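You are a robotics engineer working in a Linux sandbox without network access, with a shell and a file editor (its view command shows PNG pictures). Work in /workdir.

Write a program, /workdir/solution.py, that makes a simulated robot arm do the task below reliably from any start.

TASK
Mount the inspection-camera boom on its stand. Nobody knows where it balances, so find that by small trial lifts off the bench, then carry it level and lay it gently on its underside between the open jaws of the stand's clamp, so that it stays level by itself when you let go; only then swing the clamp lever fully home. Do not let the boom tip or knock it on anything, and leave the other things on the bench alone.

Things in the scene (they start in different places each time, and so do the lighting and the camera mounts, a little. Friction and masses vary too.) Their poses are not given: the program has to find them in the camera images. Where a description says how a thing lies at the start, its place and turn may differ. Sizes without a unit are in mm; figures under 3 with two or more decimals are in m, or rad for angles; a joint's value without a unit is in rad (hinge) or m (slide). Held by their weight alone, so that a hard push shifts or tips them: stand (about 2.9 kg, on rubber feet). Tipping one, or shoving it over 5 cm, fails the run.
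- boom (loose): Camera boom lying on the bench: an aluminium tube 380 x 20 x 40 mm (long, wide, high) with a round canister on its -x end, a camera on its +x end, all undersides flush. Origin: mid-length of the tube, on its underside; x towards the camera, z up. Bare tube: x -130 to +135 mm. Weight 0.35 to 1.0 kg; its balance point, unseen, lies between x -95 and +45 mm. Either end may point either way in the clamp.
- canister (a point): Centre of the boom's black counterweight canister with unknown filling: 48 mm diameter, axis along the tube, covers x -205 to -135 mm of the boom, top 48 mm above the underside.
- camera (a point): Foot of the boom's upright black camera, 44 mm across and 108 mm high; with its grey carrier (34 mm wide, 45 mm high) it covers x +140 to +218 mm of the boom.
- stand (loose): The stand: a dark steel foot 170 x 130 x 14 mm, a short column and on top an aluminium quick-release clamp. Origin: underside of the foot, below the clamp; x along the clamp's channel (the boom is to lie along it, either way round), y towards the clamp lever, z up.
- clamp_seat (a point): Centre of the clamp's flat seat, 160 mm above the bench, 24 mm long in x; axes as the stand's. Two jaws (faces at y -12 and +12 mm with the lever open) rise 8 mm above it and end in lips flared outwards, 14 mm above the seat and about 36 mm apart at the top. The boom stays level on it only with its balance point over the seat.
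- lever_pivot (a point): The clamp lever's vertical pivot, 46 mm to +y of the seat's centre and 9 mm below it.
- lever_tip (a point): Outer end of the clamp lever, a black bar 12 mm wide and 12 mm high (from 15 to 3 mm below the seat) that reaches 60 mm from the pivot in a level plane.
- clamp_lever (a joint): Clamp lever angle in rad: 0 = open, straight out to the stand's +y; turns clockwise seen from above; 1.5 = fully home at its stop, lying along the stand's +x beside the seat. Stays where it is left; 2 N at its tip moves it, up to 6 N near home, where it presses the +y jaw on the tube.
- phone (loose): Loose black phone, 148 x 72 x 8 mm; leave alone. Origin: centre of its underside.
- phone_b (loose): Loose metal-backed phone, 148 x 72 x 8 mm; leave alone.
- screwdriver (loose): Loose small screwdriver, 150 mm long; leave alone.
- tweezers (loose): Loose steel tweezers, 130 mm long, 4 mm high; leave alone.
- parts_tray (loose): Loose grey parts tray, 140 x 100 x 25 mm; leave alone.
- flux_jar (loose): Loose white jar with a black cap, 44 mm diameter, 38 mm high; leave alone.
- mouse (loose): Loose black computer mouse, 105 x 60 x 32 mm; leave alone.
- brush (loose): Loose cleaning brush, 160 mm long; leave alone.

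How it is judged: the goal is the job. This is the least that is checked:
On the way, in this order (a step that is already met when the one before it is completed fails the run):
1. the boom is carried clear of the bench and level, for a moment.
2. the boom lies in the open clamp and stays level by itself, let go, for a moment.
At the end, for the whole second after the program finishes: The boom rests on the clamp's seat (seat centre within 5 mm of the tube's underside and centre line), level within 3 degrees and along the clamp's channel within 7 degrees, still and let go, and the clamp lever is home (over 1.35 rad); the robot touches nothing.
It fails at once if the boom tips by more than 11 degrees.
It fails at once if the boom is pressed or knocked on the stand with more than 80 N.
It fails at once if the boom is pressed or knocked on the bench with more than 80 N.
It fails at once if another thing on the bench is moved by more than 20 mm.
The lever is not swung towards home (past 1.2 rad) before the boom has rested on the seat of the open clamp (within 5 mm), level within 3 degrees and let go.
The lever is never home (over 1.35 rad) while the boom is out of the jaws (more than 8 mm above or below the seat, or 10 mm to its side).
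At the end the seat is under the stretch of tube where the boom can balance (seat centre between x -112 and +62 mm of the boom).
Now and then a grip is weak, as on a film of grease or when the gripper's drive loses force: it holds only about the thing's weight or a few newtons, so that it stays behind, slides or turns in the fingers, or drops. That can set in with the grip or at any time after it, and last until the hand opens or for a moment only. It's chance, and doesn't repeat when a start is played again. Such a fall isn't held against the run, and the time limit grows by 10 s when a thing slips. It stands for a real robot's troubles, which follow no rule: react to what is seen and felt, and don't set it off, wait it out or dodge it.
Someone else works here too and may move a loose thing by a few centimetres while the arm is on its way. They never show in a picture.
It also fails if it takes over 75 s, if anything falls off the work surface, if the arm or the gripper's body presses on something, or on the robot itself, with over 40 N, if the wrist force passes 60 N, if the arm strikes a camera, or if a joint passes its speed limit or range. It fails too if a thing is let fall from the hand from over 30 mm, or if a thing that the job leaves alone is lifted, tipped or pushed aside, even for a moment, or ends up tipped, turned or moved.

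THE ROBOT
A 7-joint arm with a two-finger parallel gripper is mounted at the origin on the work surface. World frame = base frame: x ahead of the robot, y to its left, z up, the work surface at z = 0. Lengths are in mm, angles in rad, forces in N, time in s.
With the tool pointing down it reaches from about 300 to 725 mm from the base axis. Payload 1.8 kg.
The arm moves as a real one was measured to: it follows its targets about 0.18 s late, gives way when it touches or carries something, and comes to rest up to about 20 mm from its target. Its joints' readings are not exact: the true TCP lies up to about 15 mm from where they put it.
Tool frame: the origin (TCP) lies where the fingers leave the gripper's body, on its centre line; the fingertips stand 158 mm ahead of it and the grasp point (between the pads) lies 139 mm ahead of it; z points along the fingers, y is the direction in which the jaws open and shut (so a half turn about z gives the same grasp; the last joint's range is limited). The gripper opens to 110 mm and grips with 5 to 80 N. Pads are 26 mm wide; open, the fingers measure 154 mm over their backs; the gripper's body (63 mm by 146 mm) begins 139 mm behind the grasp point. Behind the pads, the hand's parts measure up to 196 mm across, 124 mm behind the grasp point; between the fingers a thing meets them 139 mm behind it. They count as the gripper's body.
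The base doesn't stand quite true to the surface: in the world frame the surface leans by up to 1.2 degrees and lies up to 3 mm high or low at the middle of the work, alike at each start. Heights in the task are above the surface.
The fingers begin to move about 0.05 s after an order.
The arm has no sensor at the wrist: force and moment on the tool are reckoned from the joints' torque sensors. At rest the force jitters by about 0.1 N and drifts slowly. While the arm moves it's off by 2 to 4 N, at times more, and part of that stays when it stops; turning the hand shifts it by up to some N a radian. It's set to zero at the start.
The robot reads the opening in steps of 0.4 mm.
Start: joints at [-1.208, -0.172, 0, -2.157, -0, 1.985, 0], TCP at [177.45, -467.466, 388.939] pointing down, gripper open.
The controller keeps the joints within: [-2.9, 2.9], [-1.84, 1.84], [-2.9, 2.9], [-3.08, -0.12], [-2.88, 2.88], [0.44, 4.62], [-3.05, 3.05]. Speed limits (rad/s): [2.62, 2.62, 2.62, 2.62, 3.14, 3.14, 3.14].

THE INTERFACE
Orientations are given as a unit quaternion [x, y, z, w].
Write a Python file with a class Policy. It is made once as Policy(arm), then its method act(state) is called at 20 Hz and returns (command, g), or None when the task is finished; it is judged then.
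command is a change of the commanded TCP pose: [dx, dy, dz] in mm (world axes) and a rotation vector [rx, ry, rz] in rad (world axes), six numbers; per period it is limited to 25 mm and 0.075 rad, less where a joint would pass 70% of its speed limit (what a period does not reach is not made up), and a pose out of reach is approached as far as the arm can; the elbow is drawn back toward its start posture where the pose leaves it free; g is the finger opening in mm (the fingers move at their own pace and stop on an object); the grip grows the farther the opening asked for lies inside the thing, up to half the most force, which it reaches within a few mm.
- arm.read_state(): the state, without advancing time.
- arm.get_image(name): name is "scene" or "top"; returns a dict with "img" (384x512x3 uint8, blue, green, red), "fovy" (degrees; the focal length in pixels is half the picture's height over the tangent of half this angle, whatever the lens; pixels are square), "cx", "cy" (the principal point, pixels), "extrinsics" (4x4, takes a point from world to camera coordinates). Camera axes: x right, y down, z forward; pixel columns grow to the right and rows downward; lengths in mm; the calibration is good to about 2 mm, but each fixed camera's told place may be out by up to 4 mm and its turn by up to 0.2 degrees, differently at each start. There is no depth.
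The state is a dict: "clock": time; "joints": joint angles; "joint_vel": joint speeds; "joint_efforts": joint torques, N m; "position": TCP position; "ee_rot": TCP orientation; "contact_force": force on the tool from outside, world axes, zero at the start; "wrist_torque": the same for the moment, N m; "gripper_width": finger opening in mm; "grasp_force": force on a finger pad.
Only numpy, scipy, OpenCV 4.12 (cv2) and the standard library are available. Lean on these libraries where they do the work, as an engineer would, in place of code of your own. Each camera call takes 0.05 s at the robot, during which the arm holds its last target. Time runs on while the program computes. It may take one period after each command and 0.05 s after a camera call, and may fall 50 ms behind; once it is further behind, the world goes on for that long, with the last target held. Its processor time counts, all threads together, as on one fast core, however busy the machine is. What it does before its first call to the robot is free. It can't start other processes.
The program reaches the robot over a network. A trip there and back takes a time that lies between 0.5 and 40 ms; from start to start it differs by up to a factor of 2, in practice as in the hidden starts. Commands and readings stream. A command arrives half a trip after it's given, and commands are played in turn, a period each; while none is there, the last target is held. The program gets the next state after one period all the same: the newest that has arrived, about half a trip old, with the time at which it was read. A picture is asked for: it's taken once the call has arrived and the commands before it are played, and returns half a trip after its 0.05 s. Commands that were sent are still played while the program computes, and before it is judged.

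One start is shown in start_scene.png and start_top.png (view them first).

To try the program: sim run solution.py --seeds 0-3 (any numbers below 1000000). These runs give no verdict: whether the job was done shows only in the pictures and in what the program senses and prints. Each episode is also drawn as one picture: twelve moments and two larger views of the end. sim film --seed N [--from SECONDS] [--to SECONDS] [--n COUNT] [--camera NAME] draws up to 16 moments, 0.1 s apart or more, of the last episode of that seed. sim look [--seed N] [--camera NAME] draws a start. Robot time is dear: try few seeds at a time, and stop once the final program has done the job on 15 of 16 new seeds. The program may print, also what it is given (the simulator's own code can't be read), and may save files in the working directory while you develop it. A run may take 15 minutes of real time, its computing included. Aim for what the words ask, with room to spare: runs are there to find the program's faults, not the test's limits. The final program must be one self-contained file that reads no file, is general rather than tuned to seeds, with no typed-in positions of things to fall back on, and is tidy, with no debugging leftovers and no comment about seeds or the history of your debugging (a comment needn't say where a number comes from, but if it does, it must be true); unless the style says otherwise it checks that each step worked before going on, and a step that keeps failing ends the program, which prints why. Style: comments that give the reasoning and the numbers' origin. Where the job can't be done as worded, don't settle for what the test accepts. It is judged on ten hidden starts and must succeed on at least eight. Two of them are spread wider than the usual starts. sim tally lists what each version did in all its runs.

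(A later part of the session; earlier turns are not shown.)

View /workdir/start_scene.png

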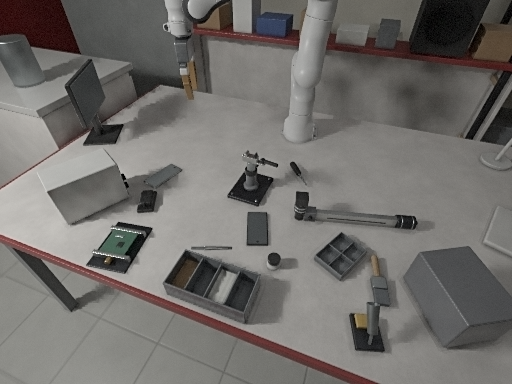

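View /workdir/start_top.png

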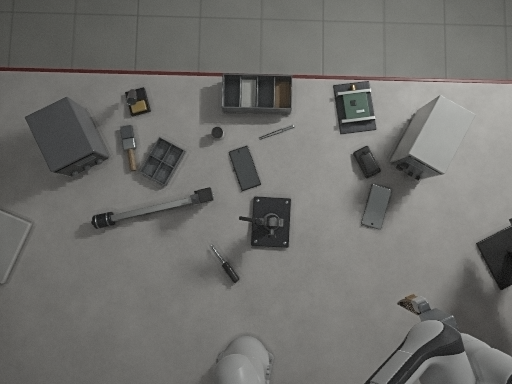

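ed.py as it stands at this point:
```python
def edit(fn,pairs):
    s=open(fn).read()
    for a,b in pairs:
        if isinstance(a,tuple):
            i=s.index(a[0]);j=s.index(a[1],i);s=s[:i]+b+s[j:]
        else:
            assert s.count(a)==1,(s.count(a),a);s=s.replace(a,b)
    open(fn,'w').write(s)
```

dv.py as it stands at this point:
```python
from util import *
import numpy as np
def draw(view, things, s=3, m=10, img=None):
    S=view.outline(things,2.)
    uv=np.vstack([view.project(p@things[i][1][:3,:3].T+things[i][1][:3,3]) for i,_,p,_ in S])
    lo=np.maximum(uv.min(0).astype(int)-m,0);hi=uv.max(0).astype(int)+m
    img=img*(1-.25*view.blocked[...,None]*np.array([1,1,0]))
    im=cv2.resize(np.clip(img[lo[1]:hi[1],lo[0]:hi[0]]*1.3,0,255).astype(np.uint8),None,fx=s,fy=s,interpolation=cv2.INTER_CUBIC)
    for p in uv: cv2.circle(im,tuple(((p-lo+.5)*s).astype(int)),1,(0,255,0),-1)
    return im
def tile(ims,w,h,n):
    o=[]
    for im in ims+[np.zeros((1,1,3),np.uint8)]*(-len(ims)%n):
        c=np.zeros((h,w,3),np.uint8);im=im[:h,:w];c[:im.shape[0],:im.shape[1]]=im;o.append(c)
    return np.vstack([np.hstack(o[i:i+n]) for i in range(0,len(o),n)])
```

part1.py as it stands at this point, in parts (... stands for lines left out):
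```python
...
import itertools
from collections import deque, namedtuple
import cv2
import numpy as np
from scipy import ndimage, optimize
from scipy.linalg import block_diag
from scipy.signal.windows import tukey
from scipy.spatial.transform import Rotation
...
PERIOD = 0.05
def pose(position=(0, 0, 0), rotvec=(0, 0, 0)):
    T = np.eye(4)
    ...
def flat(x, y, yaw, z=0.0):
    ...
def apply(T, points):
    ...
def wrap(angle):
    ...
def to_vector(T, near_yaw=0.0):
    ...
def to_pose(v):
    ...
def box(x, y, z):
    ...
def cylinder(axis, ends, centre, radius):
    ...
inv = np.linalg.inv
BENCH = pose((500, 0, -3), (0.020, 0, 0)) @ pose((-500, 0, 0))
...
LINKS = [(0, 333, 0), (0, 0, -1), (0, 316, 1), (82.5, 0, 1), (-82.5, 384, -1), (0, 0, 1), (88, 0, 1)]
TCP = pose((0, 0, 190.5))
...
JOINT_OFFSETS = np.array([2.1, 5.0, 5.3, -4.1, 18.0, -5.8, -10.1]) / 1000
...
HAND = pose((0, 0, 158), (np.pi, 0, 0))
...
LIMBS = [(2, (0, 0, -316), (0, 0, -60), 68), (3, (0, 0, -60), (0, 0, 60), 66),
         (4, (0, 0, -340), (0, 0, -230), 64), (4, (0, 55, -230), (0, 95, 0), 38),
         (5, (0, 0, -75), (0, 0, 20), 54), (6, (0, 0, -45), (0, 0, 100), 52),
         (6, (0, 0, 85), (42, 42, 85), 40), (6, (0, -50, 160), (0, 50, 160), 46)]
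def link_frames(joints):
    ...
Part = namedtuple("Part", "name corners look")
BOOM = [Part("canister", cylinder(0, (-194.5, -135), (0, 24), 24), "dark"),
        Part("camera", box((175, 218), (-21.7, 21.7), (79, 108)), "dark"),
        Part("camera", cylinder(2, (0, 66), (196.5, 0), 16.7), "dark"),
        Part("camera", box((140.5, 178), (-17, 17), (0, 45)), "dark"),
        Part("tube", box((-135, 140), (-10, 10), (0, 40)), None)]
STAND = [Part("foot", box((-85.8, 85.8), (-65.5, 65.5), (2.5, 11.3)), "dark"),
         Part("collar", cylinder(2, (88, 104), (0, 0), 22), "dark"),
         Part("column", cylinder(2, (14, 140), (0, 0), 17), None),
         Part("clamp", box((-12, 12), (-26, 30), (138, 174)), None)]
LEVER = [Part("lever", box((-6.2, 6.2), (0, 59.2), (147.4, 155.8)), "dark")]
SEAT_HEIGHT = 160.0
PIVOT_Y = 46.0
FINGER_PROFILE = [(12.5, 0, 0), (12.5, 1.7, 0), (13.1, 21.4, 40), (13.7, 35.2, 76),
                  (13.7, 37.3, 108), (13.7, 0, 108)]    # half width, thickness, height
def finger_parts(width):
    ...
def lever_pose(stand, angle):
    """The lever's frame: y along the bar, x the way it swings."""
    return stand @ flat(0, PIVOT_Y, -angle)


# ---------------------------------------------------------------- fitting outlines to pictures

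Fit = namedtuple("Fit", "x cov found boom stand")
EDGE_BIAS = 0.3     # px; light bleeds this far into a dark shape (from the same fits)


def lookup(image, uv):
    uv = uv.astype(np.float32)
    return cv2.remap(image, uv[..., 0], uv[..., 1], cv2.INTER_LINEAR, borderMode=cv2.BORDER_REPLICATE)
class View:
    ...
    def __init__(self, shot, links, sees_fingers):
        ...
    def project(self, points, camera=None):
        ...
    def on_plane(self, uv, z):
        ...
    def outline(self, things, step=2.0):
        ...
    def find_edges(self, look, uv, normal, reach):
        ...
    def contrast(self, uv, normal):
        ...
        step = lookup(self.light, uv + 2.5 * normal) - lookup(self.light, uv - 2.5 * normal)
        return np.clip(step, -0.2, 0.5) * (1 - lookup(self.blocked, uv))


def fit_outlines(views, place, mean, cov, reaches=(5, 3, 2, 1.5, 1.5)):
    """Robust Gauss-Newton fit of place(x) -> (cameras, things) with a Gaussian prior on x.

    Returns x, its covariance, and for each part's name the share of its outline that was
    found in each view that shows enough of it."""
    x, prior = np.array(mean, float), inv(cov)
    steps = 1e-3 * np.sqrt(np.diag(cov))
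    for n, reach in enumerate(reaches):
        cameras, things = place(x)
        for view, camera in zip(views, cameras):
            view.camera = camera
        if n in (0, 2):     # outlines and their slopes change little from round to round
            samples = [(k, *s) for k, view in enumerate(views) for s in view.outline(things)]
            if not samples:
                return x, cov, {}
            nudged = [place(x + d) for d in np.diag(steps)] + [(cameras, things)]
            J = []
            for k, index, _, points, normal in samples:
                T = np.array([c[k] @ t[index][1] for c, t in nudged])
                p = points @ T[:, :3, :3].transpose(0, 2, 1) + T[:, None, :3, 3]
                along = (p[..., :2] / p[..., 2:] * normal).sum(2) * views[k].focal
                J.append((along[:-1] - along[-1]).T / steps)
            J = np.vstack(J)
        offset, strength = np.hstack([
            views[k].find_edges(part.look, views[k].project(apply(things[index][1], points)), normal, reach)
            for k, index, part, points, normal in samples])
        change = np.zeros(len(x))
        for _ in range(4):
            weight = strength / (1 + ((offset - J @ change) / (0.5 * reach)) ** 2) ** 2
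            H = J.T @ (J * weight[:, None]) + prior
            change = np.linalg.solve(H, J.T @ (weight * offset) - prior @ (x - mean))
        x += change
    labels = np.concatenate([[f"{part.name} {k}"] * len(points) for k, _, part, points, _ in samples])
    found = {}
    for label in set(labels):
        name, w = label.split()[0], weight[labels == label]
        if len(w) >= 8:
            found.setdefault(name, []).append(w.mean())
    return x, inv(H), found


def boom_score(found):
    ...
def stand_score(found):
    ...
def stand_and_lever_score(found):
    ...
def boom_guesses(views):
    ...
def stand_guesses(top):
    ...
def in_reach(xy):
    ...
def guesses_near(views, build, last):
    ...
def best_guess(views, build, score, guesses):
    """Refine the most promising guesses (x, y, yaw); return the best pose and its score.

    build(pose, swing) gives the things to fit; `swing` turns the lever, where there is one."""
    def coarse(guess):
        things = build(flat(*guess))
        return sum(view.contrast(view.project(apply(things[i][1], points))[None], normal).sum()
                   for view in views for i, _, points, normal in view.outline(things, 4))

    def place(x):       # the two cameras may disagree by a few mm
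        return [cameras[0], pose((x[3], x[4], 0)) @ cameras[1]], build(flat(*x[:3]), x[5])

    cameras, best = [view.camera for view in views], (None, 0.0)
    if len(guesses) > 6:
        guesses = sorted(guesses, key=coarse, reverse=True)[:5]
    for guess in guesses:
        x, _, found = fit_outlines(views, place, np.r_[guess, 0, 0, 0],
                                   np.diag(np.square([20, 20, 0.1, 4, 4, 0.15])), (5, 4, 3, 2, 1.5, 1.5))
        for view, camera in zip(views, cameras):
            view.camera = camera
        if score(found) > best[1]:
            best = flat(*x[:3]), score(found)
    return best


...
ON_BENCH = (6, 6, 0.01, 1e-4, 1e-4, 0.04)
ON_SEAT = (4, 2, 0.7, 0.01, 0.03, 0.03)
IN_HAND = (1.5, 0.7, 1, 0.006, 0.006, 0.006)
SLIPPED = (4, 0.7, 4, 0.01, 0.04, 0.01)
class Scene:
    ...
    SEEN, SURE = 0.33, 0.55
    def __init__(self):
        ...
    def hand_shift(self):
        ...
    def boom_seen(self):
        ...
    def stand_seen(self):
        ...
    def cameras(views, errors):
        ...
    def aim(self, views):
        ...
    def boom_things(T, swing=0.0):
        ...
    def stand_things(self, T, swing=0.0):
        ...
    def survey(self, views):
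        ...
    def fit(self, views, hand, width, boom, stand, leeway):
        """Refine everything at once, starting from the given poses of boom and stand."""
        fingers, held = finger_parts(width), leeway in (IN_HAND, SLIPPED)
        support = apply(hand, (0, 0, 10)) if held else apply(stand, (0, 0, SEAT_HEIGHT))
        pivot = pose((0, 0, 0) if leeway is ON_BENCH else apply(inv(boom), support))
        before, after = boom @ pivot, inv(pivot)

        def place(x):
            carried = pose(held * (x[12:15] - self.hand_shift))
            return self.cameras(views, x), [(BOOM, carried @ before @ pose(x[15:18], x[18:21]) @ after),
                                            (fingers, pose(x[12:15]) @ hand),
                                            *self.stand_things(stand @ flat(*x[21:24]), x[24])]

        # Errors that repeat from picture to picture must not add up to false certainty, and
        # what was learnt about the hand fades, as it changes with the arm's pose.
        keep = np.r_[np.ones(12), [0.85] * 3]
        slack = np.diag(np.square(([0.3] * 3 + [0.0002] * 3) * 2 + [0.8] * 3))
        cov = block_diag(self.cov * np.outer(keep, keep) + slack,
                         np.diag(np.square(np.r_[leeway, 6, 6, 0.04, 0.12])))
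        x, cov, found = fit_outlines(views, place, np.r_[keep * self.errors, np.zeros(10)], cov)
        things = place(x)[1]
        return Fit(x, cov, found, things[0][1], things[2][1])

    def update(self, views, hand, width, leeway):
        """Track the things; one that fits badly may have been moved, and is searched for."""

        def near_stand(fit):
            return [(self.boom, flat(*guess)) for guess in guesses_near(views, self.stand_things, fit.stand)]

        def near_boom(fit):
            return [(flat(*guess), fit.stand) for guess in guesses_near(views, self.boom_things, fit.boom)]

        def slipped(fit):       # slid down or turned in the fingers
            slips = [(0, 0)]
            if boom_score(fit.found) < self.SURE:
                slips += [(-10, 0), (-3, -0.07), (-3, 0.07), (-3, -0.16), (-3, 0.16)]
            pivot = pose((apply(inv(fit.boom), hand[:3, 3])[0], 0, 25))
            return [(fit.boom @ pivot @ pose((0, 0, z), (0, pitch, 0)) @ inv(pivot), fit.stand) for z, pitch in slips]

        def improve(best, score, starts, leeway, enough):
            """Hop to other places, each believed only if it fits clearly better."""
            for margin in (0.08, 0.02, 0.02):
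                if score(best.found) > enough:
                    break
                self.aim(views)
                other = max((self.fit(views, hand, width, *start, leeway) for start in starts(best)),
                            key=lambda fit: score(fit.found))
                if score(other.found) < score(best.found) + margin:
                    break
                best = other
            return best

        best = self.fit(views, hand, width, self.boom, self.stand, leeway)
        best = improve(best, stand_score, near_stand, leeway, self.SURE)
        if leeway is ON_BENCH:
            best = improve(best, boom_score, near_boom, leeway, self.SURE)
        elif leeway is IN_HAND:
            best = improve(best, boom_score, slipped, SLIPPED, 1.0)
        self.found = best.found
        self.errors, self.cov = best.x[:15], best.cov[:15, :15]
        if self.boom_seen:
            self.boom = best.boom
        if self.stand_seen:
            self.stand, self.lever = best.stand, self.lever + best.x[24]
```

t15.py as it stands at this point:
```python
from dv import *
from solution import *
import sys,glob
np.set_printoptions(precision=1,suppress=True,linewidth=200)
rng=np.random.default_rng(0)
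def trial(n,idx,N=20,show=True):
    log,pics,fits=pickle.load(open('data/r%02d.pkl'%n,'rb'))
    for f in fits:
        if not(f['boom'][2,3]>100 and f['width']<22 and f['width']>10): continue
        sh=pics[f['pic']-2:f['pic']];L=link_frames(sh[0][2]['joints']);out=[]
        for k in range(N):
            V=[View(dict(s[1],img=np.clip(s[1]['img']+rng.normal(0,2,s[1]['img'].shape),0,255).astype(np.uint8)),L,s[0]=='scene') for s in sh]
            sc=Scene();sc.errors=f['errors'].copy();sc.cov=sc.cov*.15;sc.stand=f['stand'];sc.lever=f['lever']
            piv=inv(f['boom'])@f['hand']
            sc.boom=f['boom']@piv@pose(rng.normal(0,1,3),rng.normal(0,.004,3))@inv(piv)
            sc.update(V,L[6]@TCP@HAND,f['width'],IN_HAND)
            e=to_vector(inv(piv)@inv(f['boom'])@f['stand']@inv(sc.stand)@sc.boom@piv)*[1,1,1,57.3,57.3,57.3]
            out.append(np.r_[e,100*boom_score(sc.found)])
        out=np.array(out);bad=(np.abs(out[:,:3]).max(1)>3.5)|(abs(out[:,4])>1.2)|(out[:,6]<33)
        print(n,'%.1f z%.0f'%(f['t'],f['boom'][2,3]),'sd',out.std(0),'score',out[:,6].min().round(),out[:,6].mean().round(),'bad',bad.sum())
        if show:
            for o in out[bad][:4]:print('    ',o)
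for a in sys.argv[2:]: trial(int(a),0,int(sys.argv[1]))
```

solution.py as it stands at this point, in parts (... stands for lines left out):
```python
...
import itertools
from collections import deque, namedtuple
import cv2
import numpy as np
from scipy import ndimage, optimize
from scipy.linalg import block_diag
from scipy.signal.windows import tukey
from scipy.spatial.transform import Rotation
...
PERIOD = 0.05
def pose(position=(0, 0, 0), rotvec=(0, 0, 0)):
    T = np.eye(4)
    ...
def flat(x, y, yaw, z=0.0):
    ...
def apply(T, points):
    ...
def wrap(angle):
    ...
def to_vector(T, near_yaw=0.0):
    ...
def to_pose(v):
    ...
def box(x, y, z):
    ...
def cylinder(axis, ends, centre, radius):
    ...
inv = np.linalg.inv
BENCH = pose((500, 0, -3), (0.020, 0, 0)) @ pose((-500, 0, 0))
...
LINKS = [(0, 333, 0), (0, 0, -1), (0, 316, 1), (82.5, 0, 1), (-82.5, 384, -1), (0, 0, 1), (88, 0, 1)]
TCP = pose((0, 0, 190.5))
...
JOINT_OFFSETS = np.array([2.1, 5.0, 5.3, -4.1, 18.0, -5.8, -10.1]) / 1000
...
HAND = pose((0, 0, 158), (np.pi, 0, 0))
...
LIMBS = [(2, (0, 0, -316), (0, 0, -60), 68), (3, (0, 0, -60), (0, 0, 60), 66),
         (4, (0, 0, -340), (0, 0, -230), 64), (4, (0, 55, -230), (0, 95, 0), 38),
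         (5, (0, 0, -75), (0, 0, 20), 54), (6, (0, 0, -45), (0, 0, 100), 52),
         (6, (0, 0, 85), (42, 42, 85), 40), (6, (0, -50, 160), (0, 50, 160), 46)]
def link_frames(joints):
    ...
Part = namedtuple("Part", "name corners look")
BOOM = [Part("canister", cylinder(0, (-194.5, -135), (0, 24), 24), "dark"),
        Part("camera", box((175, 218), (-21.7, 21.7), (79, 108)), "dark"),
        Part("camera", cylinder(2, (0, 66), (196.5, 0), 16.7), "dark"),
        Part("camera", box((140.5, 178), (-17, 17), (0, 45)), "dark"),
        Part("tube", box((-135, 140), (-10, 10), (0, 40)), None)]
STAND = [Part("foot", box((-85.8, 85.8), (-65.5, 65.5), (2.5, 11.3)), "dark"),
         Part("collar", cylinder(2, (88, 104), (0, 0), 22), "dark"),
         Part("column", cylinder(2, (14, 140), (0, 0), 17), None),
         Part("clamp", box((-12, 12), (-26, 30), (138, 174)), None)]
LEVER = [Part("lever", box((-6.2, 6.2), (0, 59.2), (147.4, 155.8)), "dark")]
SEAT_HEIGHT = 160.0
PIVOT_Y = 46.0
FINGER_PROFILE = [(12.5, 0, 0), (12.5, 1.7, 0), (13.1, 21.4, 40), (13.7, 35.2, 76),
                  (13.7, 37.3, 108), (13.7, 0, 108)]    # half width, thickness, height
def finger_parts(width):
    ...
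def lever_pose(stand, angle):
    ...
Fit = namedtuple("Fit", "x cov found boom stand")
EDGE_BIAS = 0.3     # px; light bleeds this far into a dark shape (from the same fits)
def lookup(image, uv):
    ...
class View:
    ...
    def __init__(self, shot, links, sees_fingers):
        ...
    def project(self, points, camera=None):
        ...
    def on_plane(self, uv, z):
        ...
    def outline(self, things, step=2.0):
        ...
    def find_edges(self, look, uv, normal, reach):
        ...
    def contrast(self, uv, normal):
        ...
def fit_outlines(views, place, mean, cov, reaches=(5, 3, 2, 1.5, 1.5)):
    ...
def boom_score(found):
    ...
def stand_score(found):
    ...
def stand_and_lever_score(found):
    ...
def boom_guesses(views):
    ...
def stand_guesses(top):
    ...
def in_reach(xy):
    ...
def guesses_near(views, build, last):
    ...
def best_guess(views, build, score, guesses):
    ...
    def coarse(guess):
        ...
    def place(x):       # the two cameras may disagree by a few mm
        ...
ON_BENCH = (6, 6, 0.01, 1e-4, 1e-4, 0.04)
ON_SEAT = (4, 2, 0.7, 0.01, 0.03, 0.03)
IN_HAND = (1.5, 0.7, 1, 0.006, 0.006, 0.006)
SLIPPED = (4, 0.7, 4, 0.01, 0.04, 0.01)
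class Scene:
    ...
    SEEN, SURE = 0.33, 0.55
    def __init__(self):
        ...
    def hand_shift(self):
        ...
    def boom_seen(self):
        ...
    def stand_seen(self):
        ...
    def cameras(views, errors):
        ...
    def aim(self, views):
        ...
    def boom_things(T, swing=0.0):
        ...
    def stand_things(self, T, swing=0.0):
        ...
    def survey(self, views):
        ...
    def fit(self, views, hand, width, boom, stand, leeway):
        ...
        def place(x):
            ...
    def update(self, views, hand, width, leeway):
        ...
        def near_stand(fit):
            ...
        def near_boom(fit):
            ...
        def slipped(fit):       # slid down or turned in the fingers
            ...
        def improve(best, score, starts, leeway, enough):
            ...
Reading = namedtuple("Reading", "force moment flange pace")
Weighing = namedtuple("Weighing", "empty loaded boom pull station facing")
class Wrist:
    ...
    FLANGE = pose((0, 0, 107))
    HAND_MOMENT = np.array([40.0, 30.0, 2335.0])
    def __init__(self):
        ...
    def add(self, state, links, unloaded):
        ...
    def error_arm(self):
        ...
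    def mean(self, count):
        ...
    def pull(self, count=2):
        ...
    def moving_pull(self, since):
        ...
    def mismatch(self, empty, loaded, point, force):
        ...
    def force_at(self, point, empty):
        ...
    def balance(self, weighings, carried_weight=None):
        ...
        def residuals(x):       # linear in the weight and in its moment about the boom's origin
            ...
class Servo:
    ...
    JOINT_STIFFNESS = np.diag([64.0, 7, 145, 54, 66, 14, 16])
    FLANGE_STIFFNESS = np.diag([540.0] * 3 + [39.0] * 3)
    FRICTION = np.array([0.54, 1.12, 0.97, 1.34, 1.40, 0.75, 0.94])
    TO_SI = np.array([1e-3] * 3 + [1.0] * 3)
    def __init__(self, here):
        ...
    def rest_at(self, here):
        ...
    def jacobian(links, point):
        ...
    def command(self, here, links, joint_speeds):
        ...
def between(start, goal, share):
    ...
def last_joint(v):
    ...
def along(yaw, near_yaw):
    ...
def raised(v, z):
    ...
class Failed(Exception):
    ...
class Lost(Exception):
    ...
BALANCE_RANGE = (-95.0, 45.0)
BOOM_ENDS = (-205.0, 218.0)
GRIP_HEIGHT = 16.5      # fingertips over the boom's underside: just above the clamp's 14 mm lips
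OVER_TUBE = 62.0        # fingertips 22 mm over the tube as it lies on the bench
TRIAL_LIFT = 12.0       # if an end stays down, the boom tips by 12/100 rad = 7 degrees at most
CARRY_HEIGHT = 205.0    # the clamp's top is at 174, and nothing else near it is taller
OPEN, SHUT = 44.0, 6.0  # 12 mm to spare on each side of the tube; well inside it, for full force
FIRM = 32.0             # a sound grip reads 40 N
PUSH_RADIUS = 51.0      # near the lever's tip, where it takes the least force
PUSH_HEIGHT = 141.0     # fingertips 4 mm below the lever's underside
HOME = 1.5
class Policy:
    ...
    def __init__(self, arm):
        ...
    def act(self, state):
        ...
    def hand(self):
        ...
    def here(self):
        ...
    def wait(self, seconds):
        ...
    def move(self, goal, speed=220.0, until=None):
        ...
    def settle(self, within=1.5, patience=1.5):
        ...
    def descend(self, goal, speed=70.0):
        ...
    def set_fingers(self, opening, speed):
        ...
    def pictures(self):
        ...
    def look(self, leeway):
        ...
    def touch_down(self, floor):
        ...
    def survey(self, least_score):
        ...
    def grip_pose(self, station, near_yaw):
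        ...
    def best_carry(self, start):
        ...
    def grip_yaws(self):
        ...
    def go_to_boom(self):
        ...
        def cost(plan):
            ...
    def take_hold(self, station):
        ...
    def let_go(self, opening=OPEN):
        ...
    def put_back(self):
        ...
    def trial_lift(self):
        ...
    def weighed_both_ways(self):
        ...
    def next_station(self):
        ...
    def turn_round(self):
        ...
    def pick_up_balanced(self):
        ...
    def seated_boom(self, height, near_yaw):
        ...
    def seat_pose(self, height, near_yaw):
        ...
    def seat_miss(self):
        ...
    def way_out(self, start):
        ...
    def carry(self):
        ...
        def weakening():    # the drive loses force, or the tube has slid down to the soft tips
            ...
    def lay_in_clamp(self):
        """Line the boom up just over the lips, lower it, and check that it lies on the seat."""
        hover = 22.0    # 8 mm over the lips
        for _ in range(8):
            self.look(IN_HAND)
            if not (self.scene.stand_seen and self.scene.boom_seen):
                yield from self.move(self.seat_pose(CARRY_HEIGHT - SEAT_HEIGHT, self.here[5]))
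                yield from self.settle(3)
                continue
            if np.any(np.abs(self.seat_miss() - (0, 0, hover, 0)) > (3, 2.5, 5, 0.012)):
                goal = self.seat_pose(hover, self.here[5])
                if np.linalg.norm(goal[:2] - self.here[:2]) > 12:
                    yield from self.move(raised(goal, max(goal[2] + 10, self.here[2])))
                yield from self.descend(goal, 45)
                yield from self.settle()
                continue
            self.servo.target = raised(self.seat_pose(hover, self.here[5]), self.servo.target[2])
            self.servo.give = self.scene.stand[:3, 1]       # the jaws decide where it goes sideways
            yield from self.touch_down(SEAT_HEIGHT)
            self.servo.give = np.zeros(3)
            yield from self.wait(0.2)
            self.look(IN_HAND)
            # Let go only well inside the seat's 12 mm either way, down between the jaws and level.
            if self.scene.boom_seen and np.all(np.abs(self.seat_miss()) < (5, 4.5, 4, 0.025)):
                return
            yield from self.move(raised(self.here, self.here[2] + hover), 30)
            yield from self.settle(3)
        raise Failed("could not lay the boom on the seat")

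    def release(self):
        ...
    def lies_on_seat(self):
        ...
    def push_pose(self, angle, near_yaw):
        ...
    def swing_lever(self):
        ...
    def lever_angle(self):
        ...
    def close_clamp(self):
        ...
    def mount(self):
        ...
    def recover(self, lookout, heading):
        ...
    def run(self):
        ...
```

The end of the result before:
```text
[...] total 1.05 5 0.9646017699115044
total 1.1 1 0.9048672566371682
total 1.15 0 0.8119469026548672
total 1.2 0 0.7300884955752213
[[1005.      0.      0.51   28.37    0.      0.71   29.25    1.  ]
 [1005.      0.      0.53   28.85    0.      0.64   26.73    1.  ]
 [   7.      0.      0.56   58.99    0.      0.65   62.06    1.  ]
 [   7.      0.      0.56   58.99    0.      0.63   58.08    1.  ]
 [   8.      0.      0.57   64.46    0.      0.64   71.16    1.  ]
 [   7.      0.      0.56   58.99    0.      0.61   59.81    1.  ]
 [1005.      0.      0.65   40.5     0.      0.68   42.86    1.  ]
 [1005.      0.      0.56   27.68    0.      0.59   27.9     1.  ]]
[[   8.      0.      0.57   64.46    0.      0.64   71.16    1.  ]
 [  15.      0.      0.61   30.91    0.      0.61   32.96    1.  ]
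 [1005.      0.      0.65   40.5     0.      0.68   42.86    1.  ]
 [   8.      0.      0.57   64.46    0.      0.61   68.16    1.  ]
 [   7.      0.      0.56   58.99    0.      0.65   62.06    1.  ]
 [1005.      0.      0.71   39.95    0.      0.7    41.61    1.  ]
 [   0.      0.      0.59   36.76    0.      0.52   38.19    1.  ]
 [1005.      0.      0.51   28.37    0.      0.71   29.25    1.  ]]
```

```bash
cd /workdir && python3 - <<'E'
from ed import edit
edit('part1.py',[
('Fit = namedtuple("Fit", "x cov found boom stand")','Fit = namedtuple("Fit", "x cov found boom_edges boom stand")'),
('''    Returns x, its covariance, and for each part's name the share of its outline that was
    found in each view that shows enough of it."""''','''    Returns x, its covariance, for each part's name the share of its outline that was found in
    each view that shows enough of it, and how many samples of the first thing's outline that was."""'''),
('return x, cov, {}','return x, cov, {}, 0.0'),
('''    return x, inv(H), found
''','''    first = np.concatenate([[index == 0] * len(points) for _, index, _, points, _ in samples])
    return x, inv(H), found, weight[first].sum()
'''),
('''        x, _, found = fit_outlines(views, place, np.r_[guess, 0, 0, 0],
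                                   np.diag''','''        x, _, found, _ = fit_outlines(views, place, np.r_[guess, 0, 0, 0],
                                      np.diag'''),
('''        x, cov, found = fit_outlines(views, place, np.r_[keep * self.errors, np.zeros(10)], cov)
        things = place(x)[1]
        return Fit(x, cov, found, things[0][1], things[2][1])''','''        x, *quality = fit_outlines(views, place, np.r_[keep * self.errors, np.zeros(10)], cov)
        things = place(x)[1]
        return Fit(x, *quality, things[0][1], things[2][1])'''),
(('        def improve(best','        self.found = best.found'),'''        def improve(best, score, starts, leeway, enough=np.inf, first_margin=0.08):
            """Hop to other places, each believed only if it fits clearly better."""
            for margin in (first_margin, 0.02, 0.02):
                if score(best) > enough:
                    break
                self.aim(views)
                other = max((self.fit(views, hand, width, *start, leeway) for start in starts(best)), key=score)
                if score(other) < score(best) + margin:
                    break
                best = other
            return best

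        best = self.fit(views, hand, width, self.boom, self.stand, leeway)
        best = improve(best, lambda fit: stand_score(fit.found), near_stand, leeway, self.SURE)
        if leeway is ON_BENCH:
            best = improve(best, lambda fit: boom_score(fit.found), near_boom, leeway, self.SURE)
        elif leeway is IN_HAND:
            # A slip must explain 13% more outline; false ones gained up to 10% in recorded
            # pictures.  The share found would not do: it also rises when a pose hides a dim part.
            best = improve(best, lambda fit: np.log1p(fit.boom_edges), slipped, SLIPPED, first_margin=0.12)
'''),
])
E
sed -n '/def update/,$p' part1.py | tail -32; sed -n '/def touch_down/,/finding and grip/p' part2.py
```

```text
            if boom_score(fit.found) < self.SURE:
                slips += [(-10, 0), (-3, -0.07), (-3, 0.07), (-3, -0.16), (-3, 0.16)]
            pivot = pose((apply(inv(fit.boom), hand[:3, 3])[0], 0, 25))
            return [(fit.boom @ pivot @ pose((0, 0, z), (0, pitch, 0)) @ inv(pivot), fit.stand) for z, pitch in slips]

        def improve(best, score, starts, leeway, enough=np.inf, first_margin=0.08):
            """Hop to other places, each believed only if it fits clearly better."""
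            for margin in (first_margin, 0.02, 0.02):
                if score(best) > enough:
                    break
                self.aim(views)
                other = max((self.fit(views, hand, width, *start, leeway) for start in starts(best)), key=score)
                if score(other) < score(best) + margin:
                    break
                best = other
            return best

        best = self.fit(views, hand, width, self.boom, self.stand, leeway)
        best = improve(best, lambda fit: stand_score(fit.found), near_stand, leeway, self.SURE)
        if leeway is ON_BENCH:
            best = improve(best, lambda fit: boom_score(fit.found), near_boom, leeway, self.SURE)
        elif leeway is IN_HAND:
            # A slip must explain 13% more outline; false ones gained up to 10% in recorded
            # pictures.  The share found would not do: it also rises when a pose hides a dim part.
            best = improve(best, lambda fit: np.log1p(fit.boom_edges), slipped, SLIPPED, first_margin=0.12)
        self.found = best.found
        self.errors, self.cov = best.x[:15], best.cov[:15, :15]
        if self.boom_seen:
            self.boom = best.boom
        if self.stand_seen:
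            self.stand, self.lever = best.stand, self.lever + best.x[24]

    def touch_down(self, floor):
        """Lower the held boom on to a surface at about this height, until it bears the weight.

        Aiming a few mm too low lets the servo hand the weight over at a few newtons a second."""
        self.frozen = False
        hanging = self.wrist.pull(12)
        load = max(2.0, hanging - self.empty.force[2]) if floor == 0 else self.weight
        heights = deque(maxlen=4)
        for _ in range(round(5 / PERIOD)):
            heights.append(self.here[2])
            gap = heights[-1] - inv(self.grip)[2, 3] - floor
            step = 1.0 if gap > 12 else 0.5
            self.servo.target[2] = max(self.servo.target[2] - step, heights[-1] - 5 * step - 1.5)
            yield
            borne = hanging - max(reading.force[2] for reading in self.wrist.readings[-2:])
            if heights[0] - heights[-1] < 0.5 and borne > (load - 1 if gap < 3 else load + 2):
                break
            if gap < -4:        # the fingers are sliding down the tube
                break
        self.frozen = True

    # ------------------------------------------------------------ finding and gripping the boom
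```

```bash
cd /workdir && python3 - <<'E'
from ed import edit
edit('part2.py',[
('''            if gap < -4:        # the fingers are sliding down the tube
                break
        self.frozen = True
''','''            if gap < -4 and heights[-1] < floor + GRIP_HEIGHT - 4:      # the fingers are sliding down the tube
                break
        self.grip[2, 3] -= min(gap, 0)      # whatever the pictures said, it is not below the surface
        self.frozen = True
'''),
('''        hover = 22.0    # 8 mm over the lips
        for _ in range(8):''','''        hover = 22.0    # 8 mm over the lips
        for _ in range(10):'''),
])
E
cat part1.py part2.py > solution.py; python3 t15.py 40 1005; python3 t15.py 6 7 8 15
cat > t17.py <<'E'
# true slips: start from a stale prior and see whether update() recovers
from dv import *
from solution import *
import time
rng=np.random.default_rng(1);res={}
for n in [1005,0,2,4,6,7,8,10,12,15,18,38,54,69,79]:
    log,pics,fits=pickle.load(open('data/r%02d.pkl'%n,'rb'))
    for f in [f for f in fits if f['boom'][2,3]>170 and 10<f['width']<22][:2]:
        sh=pics[f['pic']-2:f['pic']];L=link_frames(sh[0][2]['joints']);piv=inv(f['boom'])@f['hand']
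        for z,p in [(5,0),(10,0),(3,.07),(3,-.07),(2,.03)]:
            V=[View(s[1],L,s[0]=='scene') for s in sh]
            sc=Scene();sc.errors=f['errors'].copy();sc.cov=sc.cov*.15;sc.stand=f['stand'];sc.lever=f['lever']
            sc.boom=f['boom']@piv@pose((0,0,z),(0,p,0))@inv(piv)
            for k in range(2): sc.update(V,L[6]@TCP@HAND,f['width'],IN_HAND)
            e=to_vector(inv(piv)@inv(f['boom'])@f['stand']@inv(sc.stand)@sc.boom@piv)
            res.setdefault((z,p),[]).append(abs(e[2])<3.5 and abs(e[4])<.02)
print({k:round(np.mean(v),2) for k,v in res.items()})
E
python3 t17.py
```

```text
1005 32.5 z204 sd [0.5 0.3 0.7 0.3 0.2 0.1 2.2] score 60.0 68.0 bad 0
1005 34.3 z181 sd [0.6 0.4 0.9 0.2 0.2 0.1 3.6] score 48.0 55.0 bad 0
1005 37.1 z159 sd [0.4 0.5 1.1 0.2 0.2 0.1 3.8] score 45.0 55.0 bad 0
7 21.3 z205 sd [0.2 0.2 0.4 0.3 0.2 0.1 1.6] score 67.0 69.0 bad 0
7 22.6 z182 sd [0.3 0.2 0.4 0.3 0.2 0.1 1.3] score 62.0 64.0 bad 0
7 25.1 z161 sd [0.3 0.2 0.6 0.3 0.2 0.2 1.8] score 58.0 62.0 bad 0
8 27.4 z205 sd [0.4 0.1 0.6 0.3 0.2 0.  0.9] score 58.0 59.0 bad 0
8 29.0 z179 sd [0.6 0.6 1.2 0.1 0.3 0.1 1.3] score 56.0 58.0 bad 0
8 31.0 z162 sd [0.3 0.3 0.7 0.2 0.2 0.1 2. ] score 58.0 61.0 bad 0
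15 20.7 z201 sd [0.3 0.5 0.8 0.2 0.2 0.1 2.8] score 44.0 49.0 bad 0
15 22.8 z182 sd [0.3 0.6 1.1 0.1 0.2 0.1 3.9] score 42.0 48.0 bad 0
15 24.1 z183 sd [0.3 0.5 0.7 0.2 0.2 0.1 1.6] score 60.0 63.0 bad 0
15 25.2 z183 sd [0.2 0.4 0.8 0.2 0.1 0.1 1.3] score 57.0 60.0 bad 0
15 28.2 z160 sd [0.3 0.5 0.8 0.2 0.3 0.1 2.3] score 52.0 57.0 bad 0
{(5, 0): np.float64(0.9), (10, 0): np.float64(0.9), (3, 0.07): np.float64(0.87), (3, -0.07): np.float64(0.97), (2, 0.03): np.float64(0.57)}
```

```bash
cd /workdir && awk 'length>120' solution.py; python3 -m pyflakes solution.py 2>&1 | head; sim run solution.py --seeds 2000-2002 2>&1 | tee f1.txt | head -30
```

```text
seed 2000: ran (51.13 s, 0.42 s of it while the program computed)
  peaks (forces smoothed over 0.04 s; joint_speed as a share of its limit): {'wrist_N': 6.03, 'joint_speed': 0.46}; upsets: ['boom was moved 18 mm at 4.0 s']
  printed:
    Mounted: 4.9 N, balancing at x = 12 mm, +1.1 mm from the seat's centre, -0.0 degrees off level, lever at 1.50 rad.
seed 2001: ran (49.68 s, 0.42 s of it while the program computed)
  peaks (forces smoothed over 0.04 s; joint_speed as a share of its limit): {'wrist_N': 9.68, 'joint_speed': 0.47}
  printed:
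    Mounted: 8.5 N, balancing at x = -70 mm, +1.4 mm from the seat's centre, -0.1 degrees off level, lever at 1.54 rad.
seed 2002: ran (43.88 s, 0.39 s of it while the program computed)
  peaks (forces smoothed over 0.04 s; joint_speed as a share of its limit): {'wrist_N': 7.42, 'joint_speed': 0.46}
  printed:
    Mounted: 6.2 N, balancing at x = -12 mm, +2.1 mm from the seat's centre, -0.2 degrees off level, lever at 1.51 rad.
seed 2000 drawn, picture: /workdir/pics/film_137_2000.png
seed 2001 drawn, picture: /workdir/pics/film_137_2001.png
seed 2002 drawn, picture: /workdir/pics/film_137_2002.png
3 run
```

```bash
cd /workdir && sim run solution.py --seeds 2003-2008 2>&1 | tee f2.txt | head -40
```

View /workdir/pics/film_137_2001.png

```text
seed 2003: ran (48.93 s, 0.33 s of it while the program computed)
  peaks (forces smoothed over 0.04 s; joint_speed as a share of its limit): {'wrist_N': 6.62, 'joint_speed': 0.47}
  printed:
    Mounted: 3.9 N, balancing at x = 3 mm, +0.7 mm from the seat's centre, -0.3 degrees off level, lever at 1.46 rad.
seed 2004: ran (50.15 s, 0.42 s of it while the program computed)
  peaks (forces smoothed over 0.04 s; joint_speed as a share of its limit): {'wrist_N': 8.32, 'joint_speed': 0.47}; upsets: ['boom was moved 35 mm at 2.8 s']
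  printed:
    Mounted: 7.2 N, balancing at x = -58 mm, +1.5 mm from the seat's centre, +0.0 degrees off level, lever at 1.52 rad.
seed 2005: ran (51.17 s, 0.36 s of it while the program computed)
  peaks (forces smoothed over 0.04 s; joint_speed as a share of its limit): {'wrist_N': 8.61, 'joint_speed': 0.46}; upsets: ['boom was moved 27 mm at 3.5 s']
  printed:
    Mounted: 7.3 N, balancing at x = -47 mm, +1.8 mm from the seat's centre, -0.4 degrees off level, lever at 1.49 rad.
seed 2006: ran (48.03 s, 0.66 s of it while the program computed)
  peaks (forces smoothed over 0.04 s; joint_speed as a share of its limit): {'wrist_N': 7.82, 'joint_speed': 0.49}; upsets: ['boom was moved 24 mm at 2.2 s']
  printed:
    The boom stayed behind; gripping again.
    Mounted: 5.9 N, balancing at x = -7 mm, -0.4 mm from the seat's centre, +0.0 degrees off level, lever at 1.51 rad.
seed 2007: ran (43.34 s, 0.72 s of it while the program computed)
  peaks (forces smoothed over 0.04 s; joint_speed as a share of its limit): {'wrist_N': 8.63, 'joint_speed': 0.46}; upsets: ['boom was moved 34 mm at 2.2 s']
  printed:
    Mounted: 7.4 N, balancing at x = -47 mm, -0.9 mm from the seat's centre, -0.1 degrees off level, lever at 1.51 rad.
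seed 2008: ran (52.89 s, 0.47 s of it while the program computed)
  peaks (forces smoothed over 0.04 s; joint_speed as a share of its limit): {'wrist_N': 8.68, 'joint_speed': 0.46}
  printed:
    Mounted: 7.5 N, balancing at x = -81 mm, +0.2 mm from the seat's centre, -0.3 degrees off level, lever at 1.51 rad.
seed 2003 drawn, picture: /workdir/pics/film_143_2003.png
seed 2004 drawn, picture: /workdir/pics/film_143_2004.png
seed 2005 drawn, picture: /workdir/pics/film_143_2005.png
seed 2006 drawn, picture: /workdir/pics/film_143_2006.png
seed 2007 drawn, picture: /workdir/pics/film_143_2007.png
seed 2008 drawn, picture: /workdir/pics/film_143_2008.png
6 run
```

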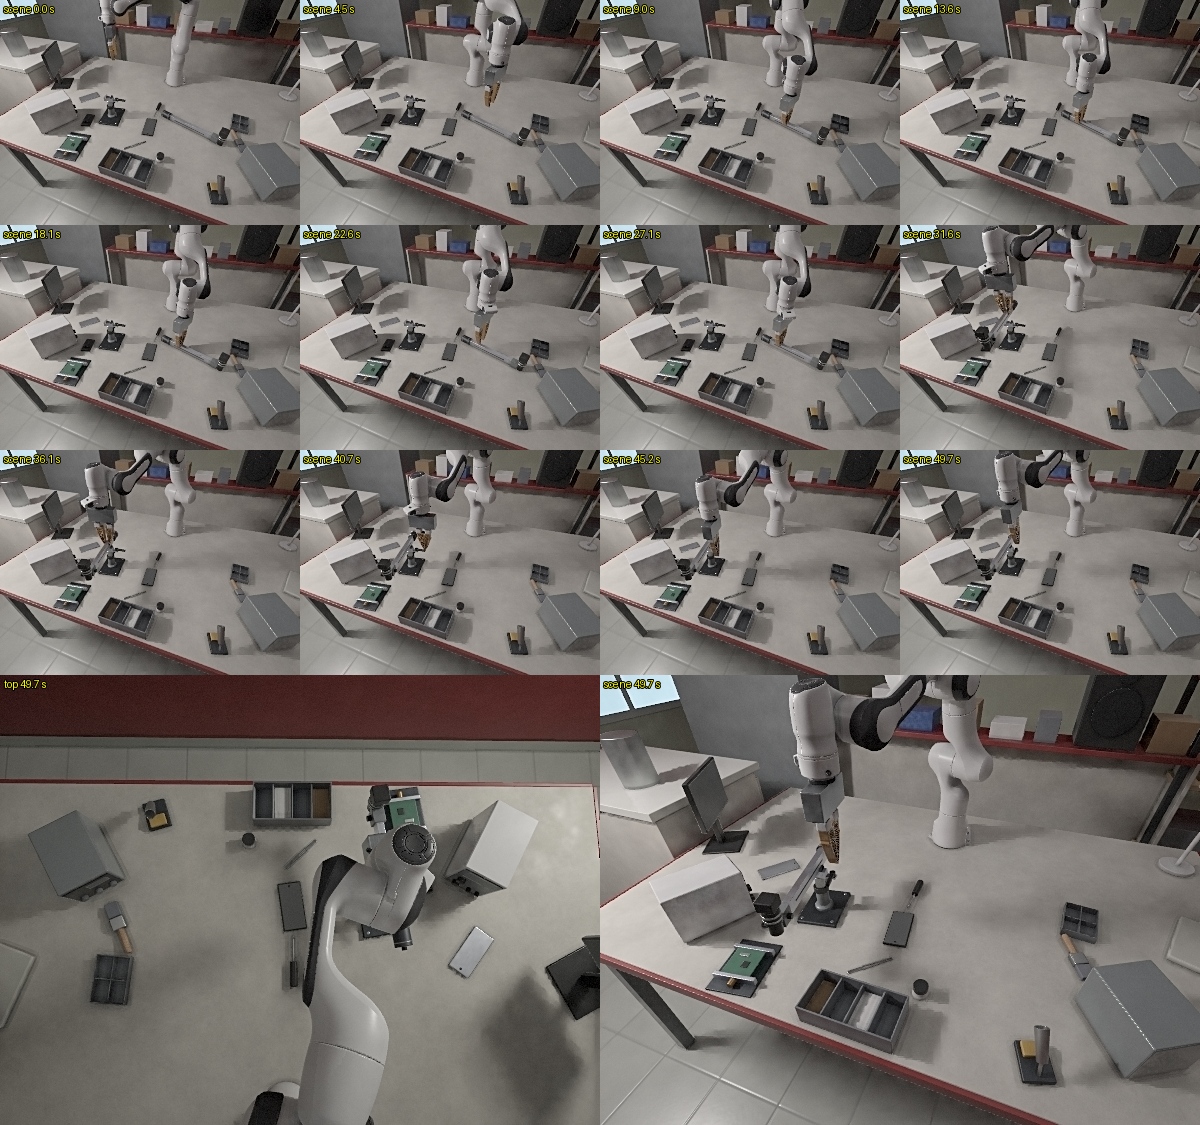

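```bash
cd /workdir && sim run solution.py --seeds 2009-2015 2>&1 | tee f3.txt | head -50; sim tally | tail -3
python3 - <<'E'
import cv2,glob,numpy as np
rows=[]
for s in range(2000,2016):
    im=cv2.imread(sorted(glob.glob(f'/workdir/pics/film_*_{s}.png'))[-1])[675:,600:][30:330,90:540].copy()
    cv2.putText(im,str(s),(5,290),0,.6,(0,255,255),2);rows.append(im)
cv2.imwrite('/workdir/ends.png',np.vstack([np.hstack(rows[i:i+4]) for i in range(0,16,4)]))
E
```

View /workdir/ends.png

```text
seed 2009: ran (43.06 s, 0.37 s of it while the program computed)
  peaks (forces smoothed over 0.04 s; joint_speed as a share of its limit): {'wrist_N': 7.7, 'joint_speed': 0.47}; upsets: ['boom was moved 31 mm at 3.0 s']
  printed:
    Mounted: 4.4 N, balancing at x = -33 mm, +1.0 mm from the seat's centre, -0.3 degrees off level, lever at 1.49 rad.
seed 2010: ran (49.12 s, 0.55 s of it while the program computed)
  peaks (forces smoothed over 0.04 s; joint_speed as a share of its limit): {'wrist_N': 7.71, 'joint_speed': 0.56}
  printed:
    Mounted: 6.2 N, balancing at x = -62 mm, +1.1 mm from the seat's centre, +0.2 degrees off level, lever at 1.51 rad.
seed 2011: ran (51.25 s, 0.45 s of it while the program computed)
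  peaks (forces smoothed over 0.04 s; joint_speed as a share of its limit): {'wrist_N': 8.22, 'joint_speed': 0.46}; upsets: ['boom was moved 30 mm at 4.4 s']
  printed:
    Mounted: 7.0 N, balancing at x = -46 mm, +1.5 mm from the seat's centre, +0.0 degrees off level, lever at 1.51 rad.
seed 2012: ran (41.88 s, 0.28 s of it while the program computed)
  peaks (forces smoothed over 0.04 s; joint_speed as a share of its limit): {'wrist_N': 6.62, 'joint_speed': 0.47}
  printed:
    Mounted: 5.2 N, balancing at x = -19 mm, +0.0 mm from the seat's centre, -0.3 degrees off level, lever at 1.50 rad.
seed 2013: ran (48.47 s, 0.31 s of it while the program computed)
  peaks (forces smoothed over 0.04 s; joint_speed as a share of its limit): {'wrist_N': 7.01, 'joint_speed': 0.46}; upsets: ['boom was moved 24 mm at 2.5 s']
  printed:
    Mounted: 4.6 N, balancing at x = 18 mm, +0.0 mm from the seat's centre, +0.0 degrees off level, lever at 1.50 rad.
seed 2014: ran (43.31 s, 0.46 s of it while the program computed)
  peaks (forces smoothed over 0.04 s; joint_speed as a share of its limit): {'wrist_N': 6.83, 'joint_speed': 0.48}; upsets: ['boom was moved 28 mm at 2.4 s']
  printed:
    Mounted: 5.7 N, balancing at x = 11 mm, +1.9 mm from the seat's centre, -0.4 degrees off level, lever at 1.50 rad.
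seed 2015: ran (44.72 s, 0.44 s of it while the program computed)
  peaks (forces smoothed over 0.04 s; joint_speed as a share of its limit): {'wrist_N': 9.41, 'joint_speed': 0.46}; upsets: ['boom was moved 31 mm at 3.2 s']
  printed:
    Mounted: 8.2 N, balancing at x = -42 mm, +1.0 mm from the seat's centre, -0.3 degrees off level, lever at 1.51 rad.
seed 2009 drawn, picture: /workdir/pics/film_150_2009.png
seed 2010 drawn, picture: /workdir/pics/film_150_2010.png
seed 2011 drawn, picture: /workdir/pics/film_150_2011.png
seed 2012 drawn, picture: /workdir/pics/film_150_2012.png
seed 2013 drawn, picture: /workdir/pics/film_150_2013.png
seed 2014 drawn, picture: /workdir/pics/film_150_2014.png
seed 2015 drawn, picture: /workdir/pics/film_150_2015.png
7 run
version 16, solution.py: 8 runs, on seeds 1000-1007; peak wrist force 10 N, highest fall 0 mm, largest shift of a thing to be left alone 0 mm
version 17, dev.py: 1 runs, on seeds 1005; peak wrist force 9 N, highest fall 0 mm, largest shift of a thing to be left alone 0 mm
version 18, solution.py as it stands: 16 runs, on seeds 2000-2015; peak wrist force 10 N, highest fall 0 mm, largest shift of a thing to be left alone 0 mm
```

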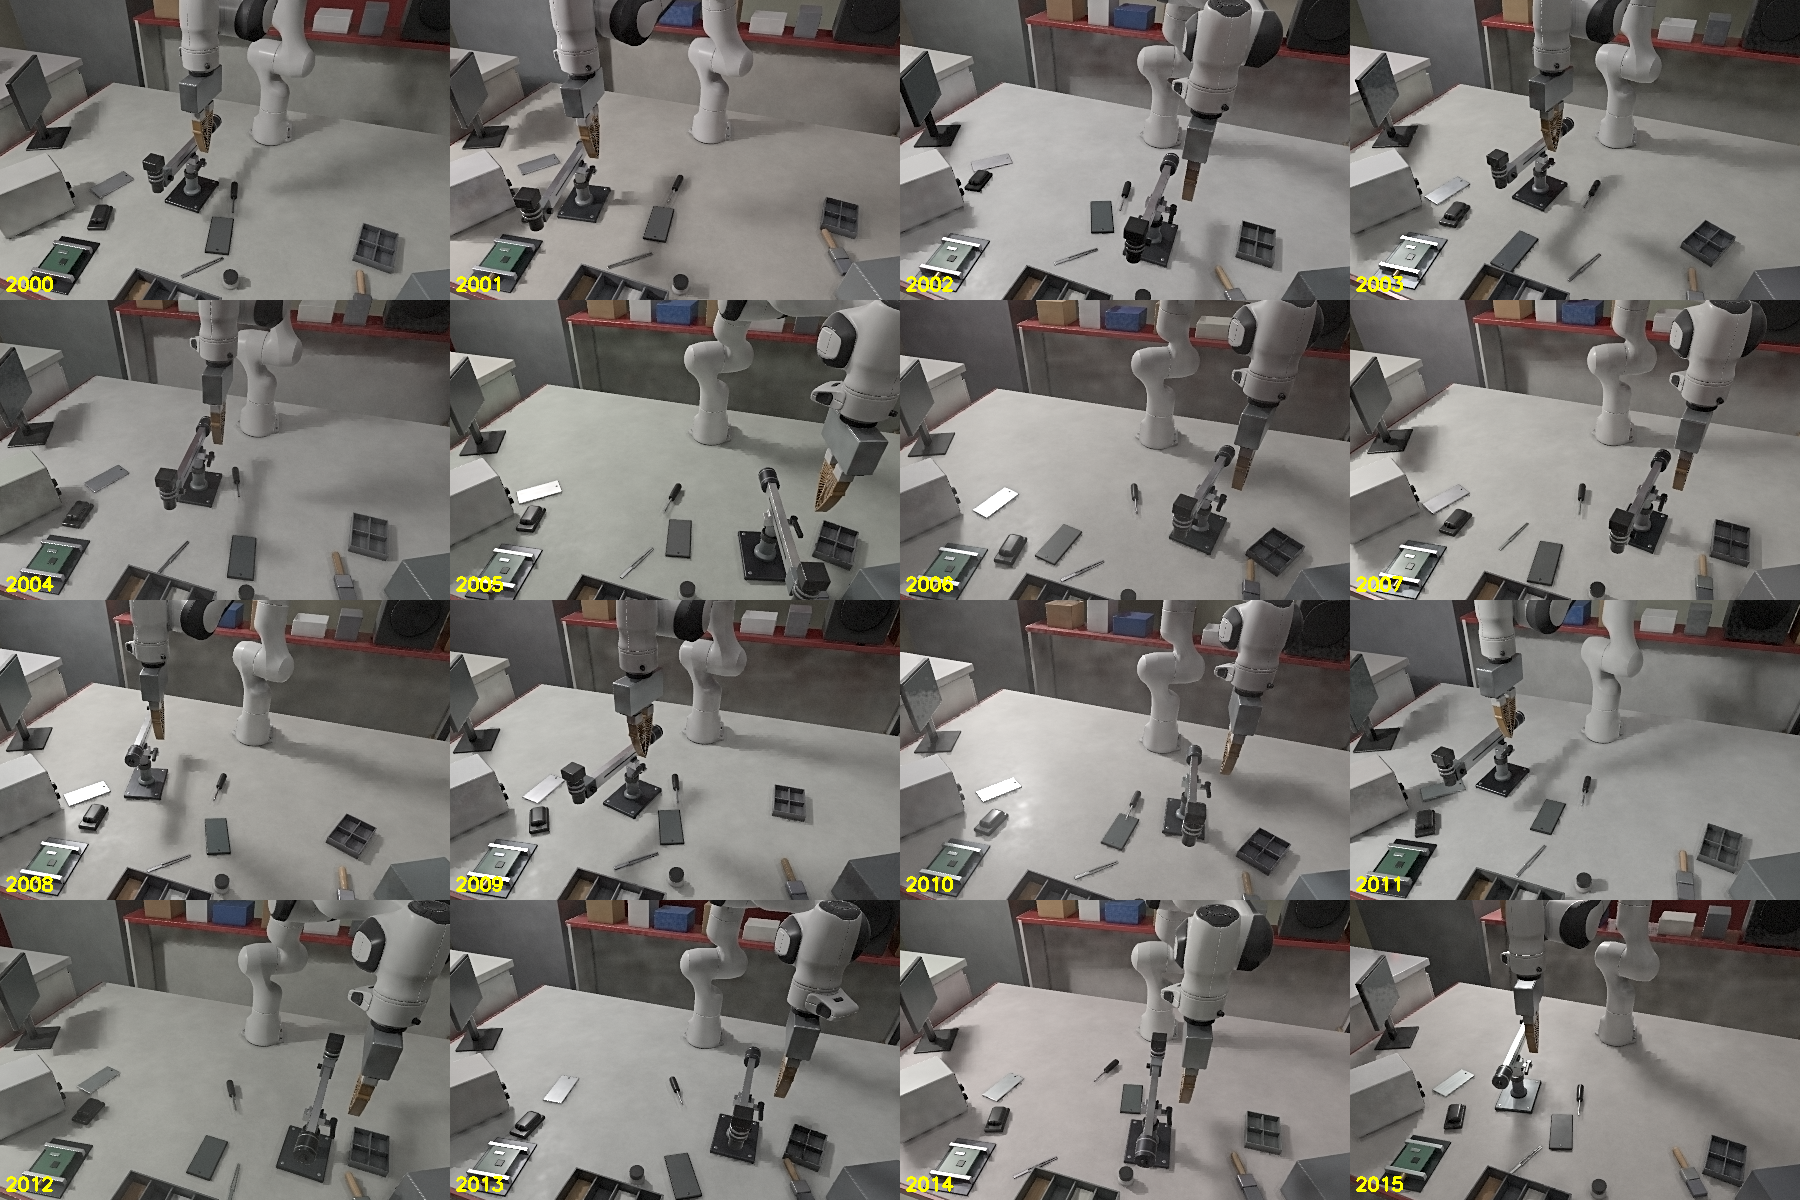

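```bash
cd /workdir && grep -n -i -E "seed|debug|todo|open\(|pickle|print\(" solution.py; grep -n -E "^(import|from)" solution.py; wc -l solution.py; cat f1.txt f2.txt f3.txt | grep -c "boom was moved"
```

```text
730:            print("Giving up:", reason)
952:            print("The boom stayed behind; gripping again.")
1049:                print("The grip is growing weak; putting the boom back.")
1205:                print("Looking for the boom again:", reason)
1210:            print(f"Mounted: {self.weight:.1f} N, balancing at x = {self.balance:.0f} mm, "
9:import itertools
10:from collections import deque, namedtuple
12:import cv2
13:import numpy as np
14:from scipy import ndimage, optimize
15:from scipy.linalg import block_diag
16:from scipy.signal.windows import tukey
17:from scipy.spatial.transform import Rotation
1214 solution.py
10
```

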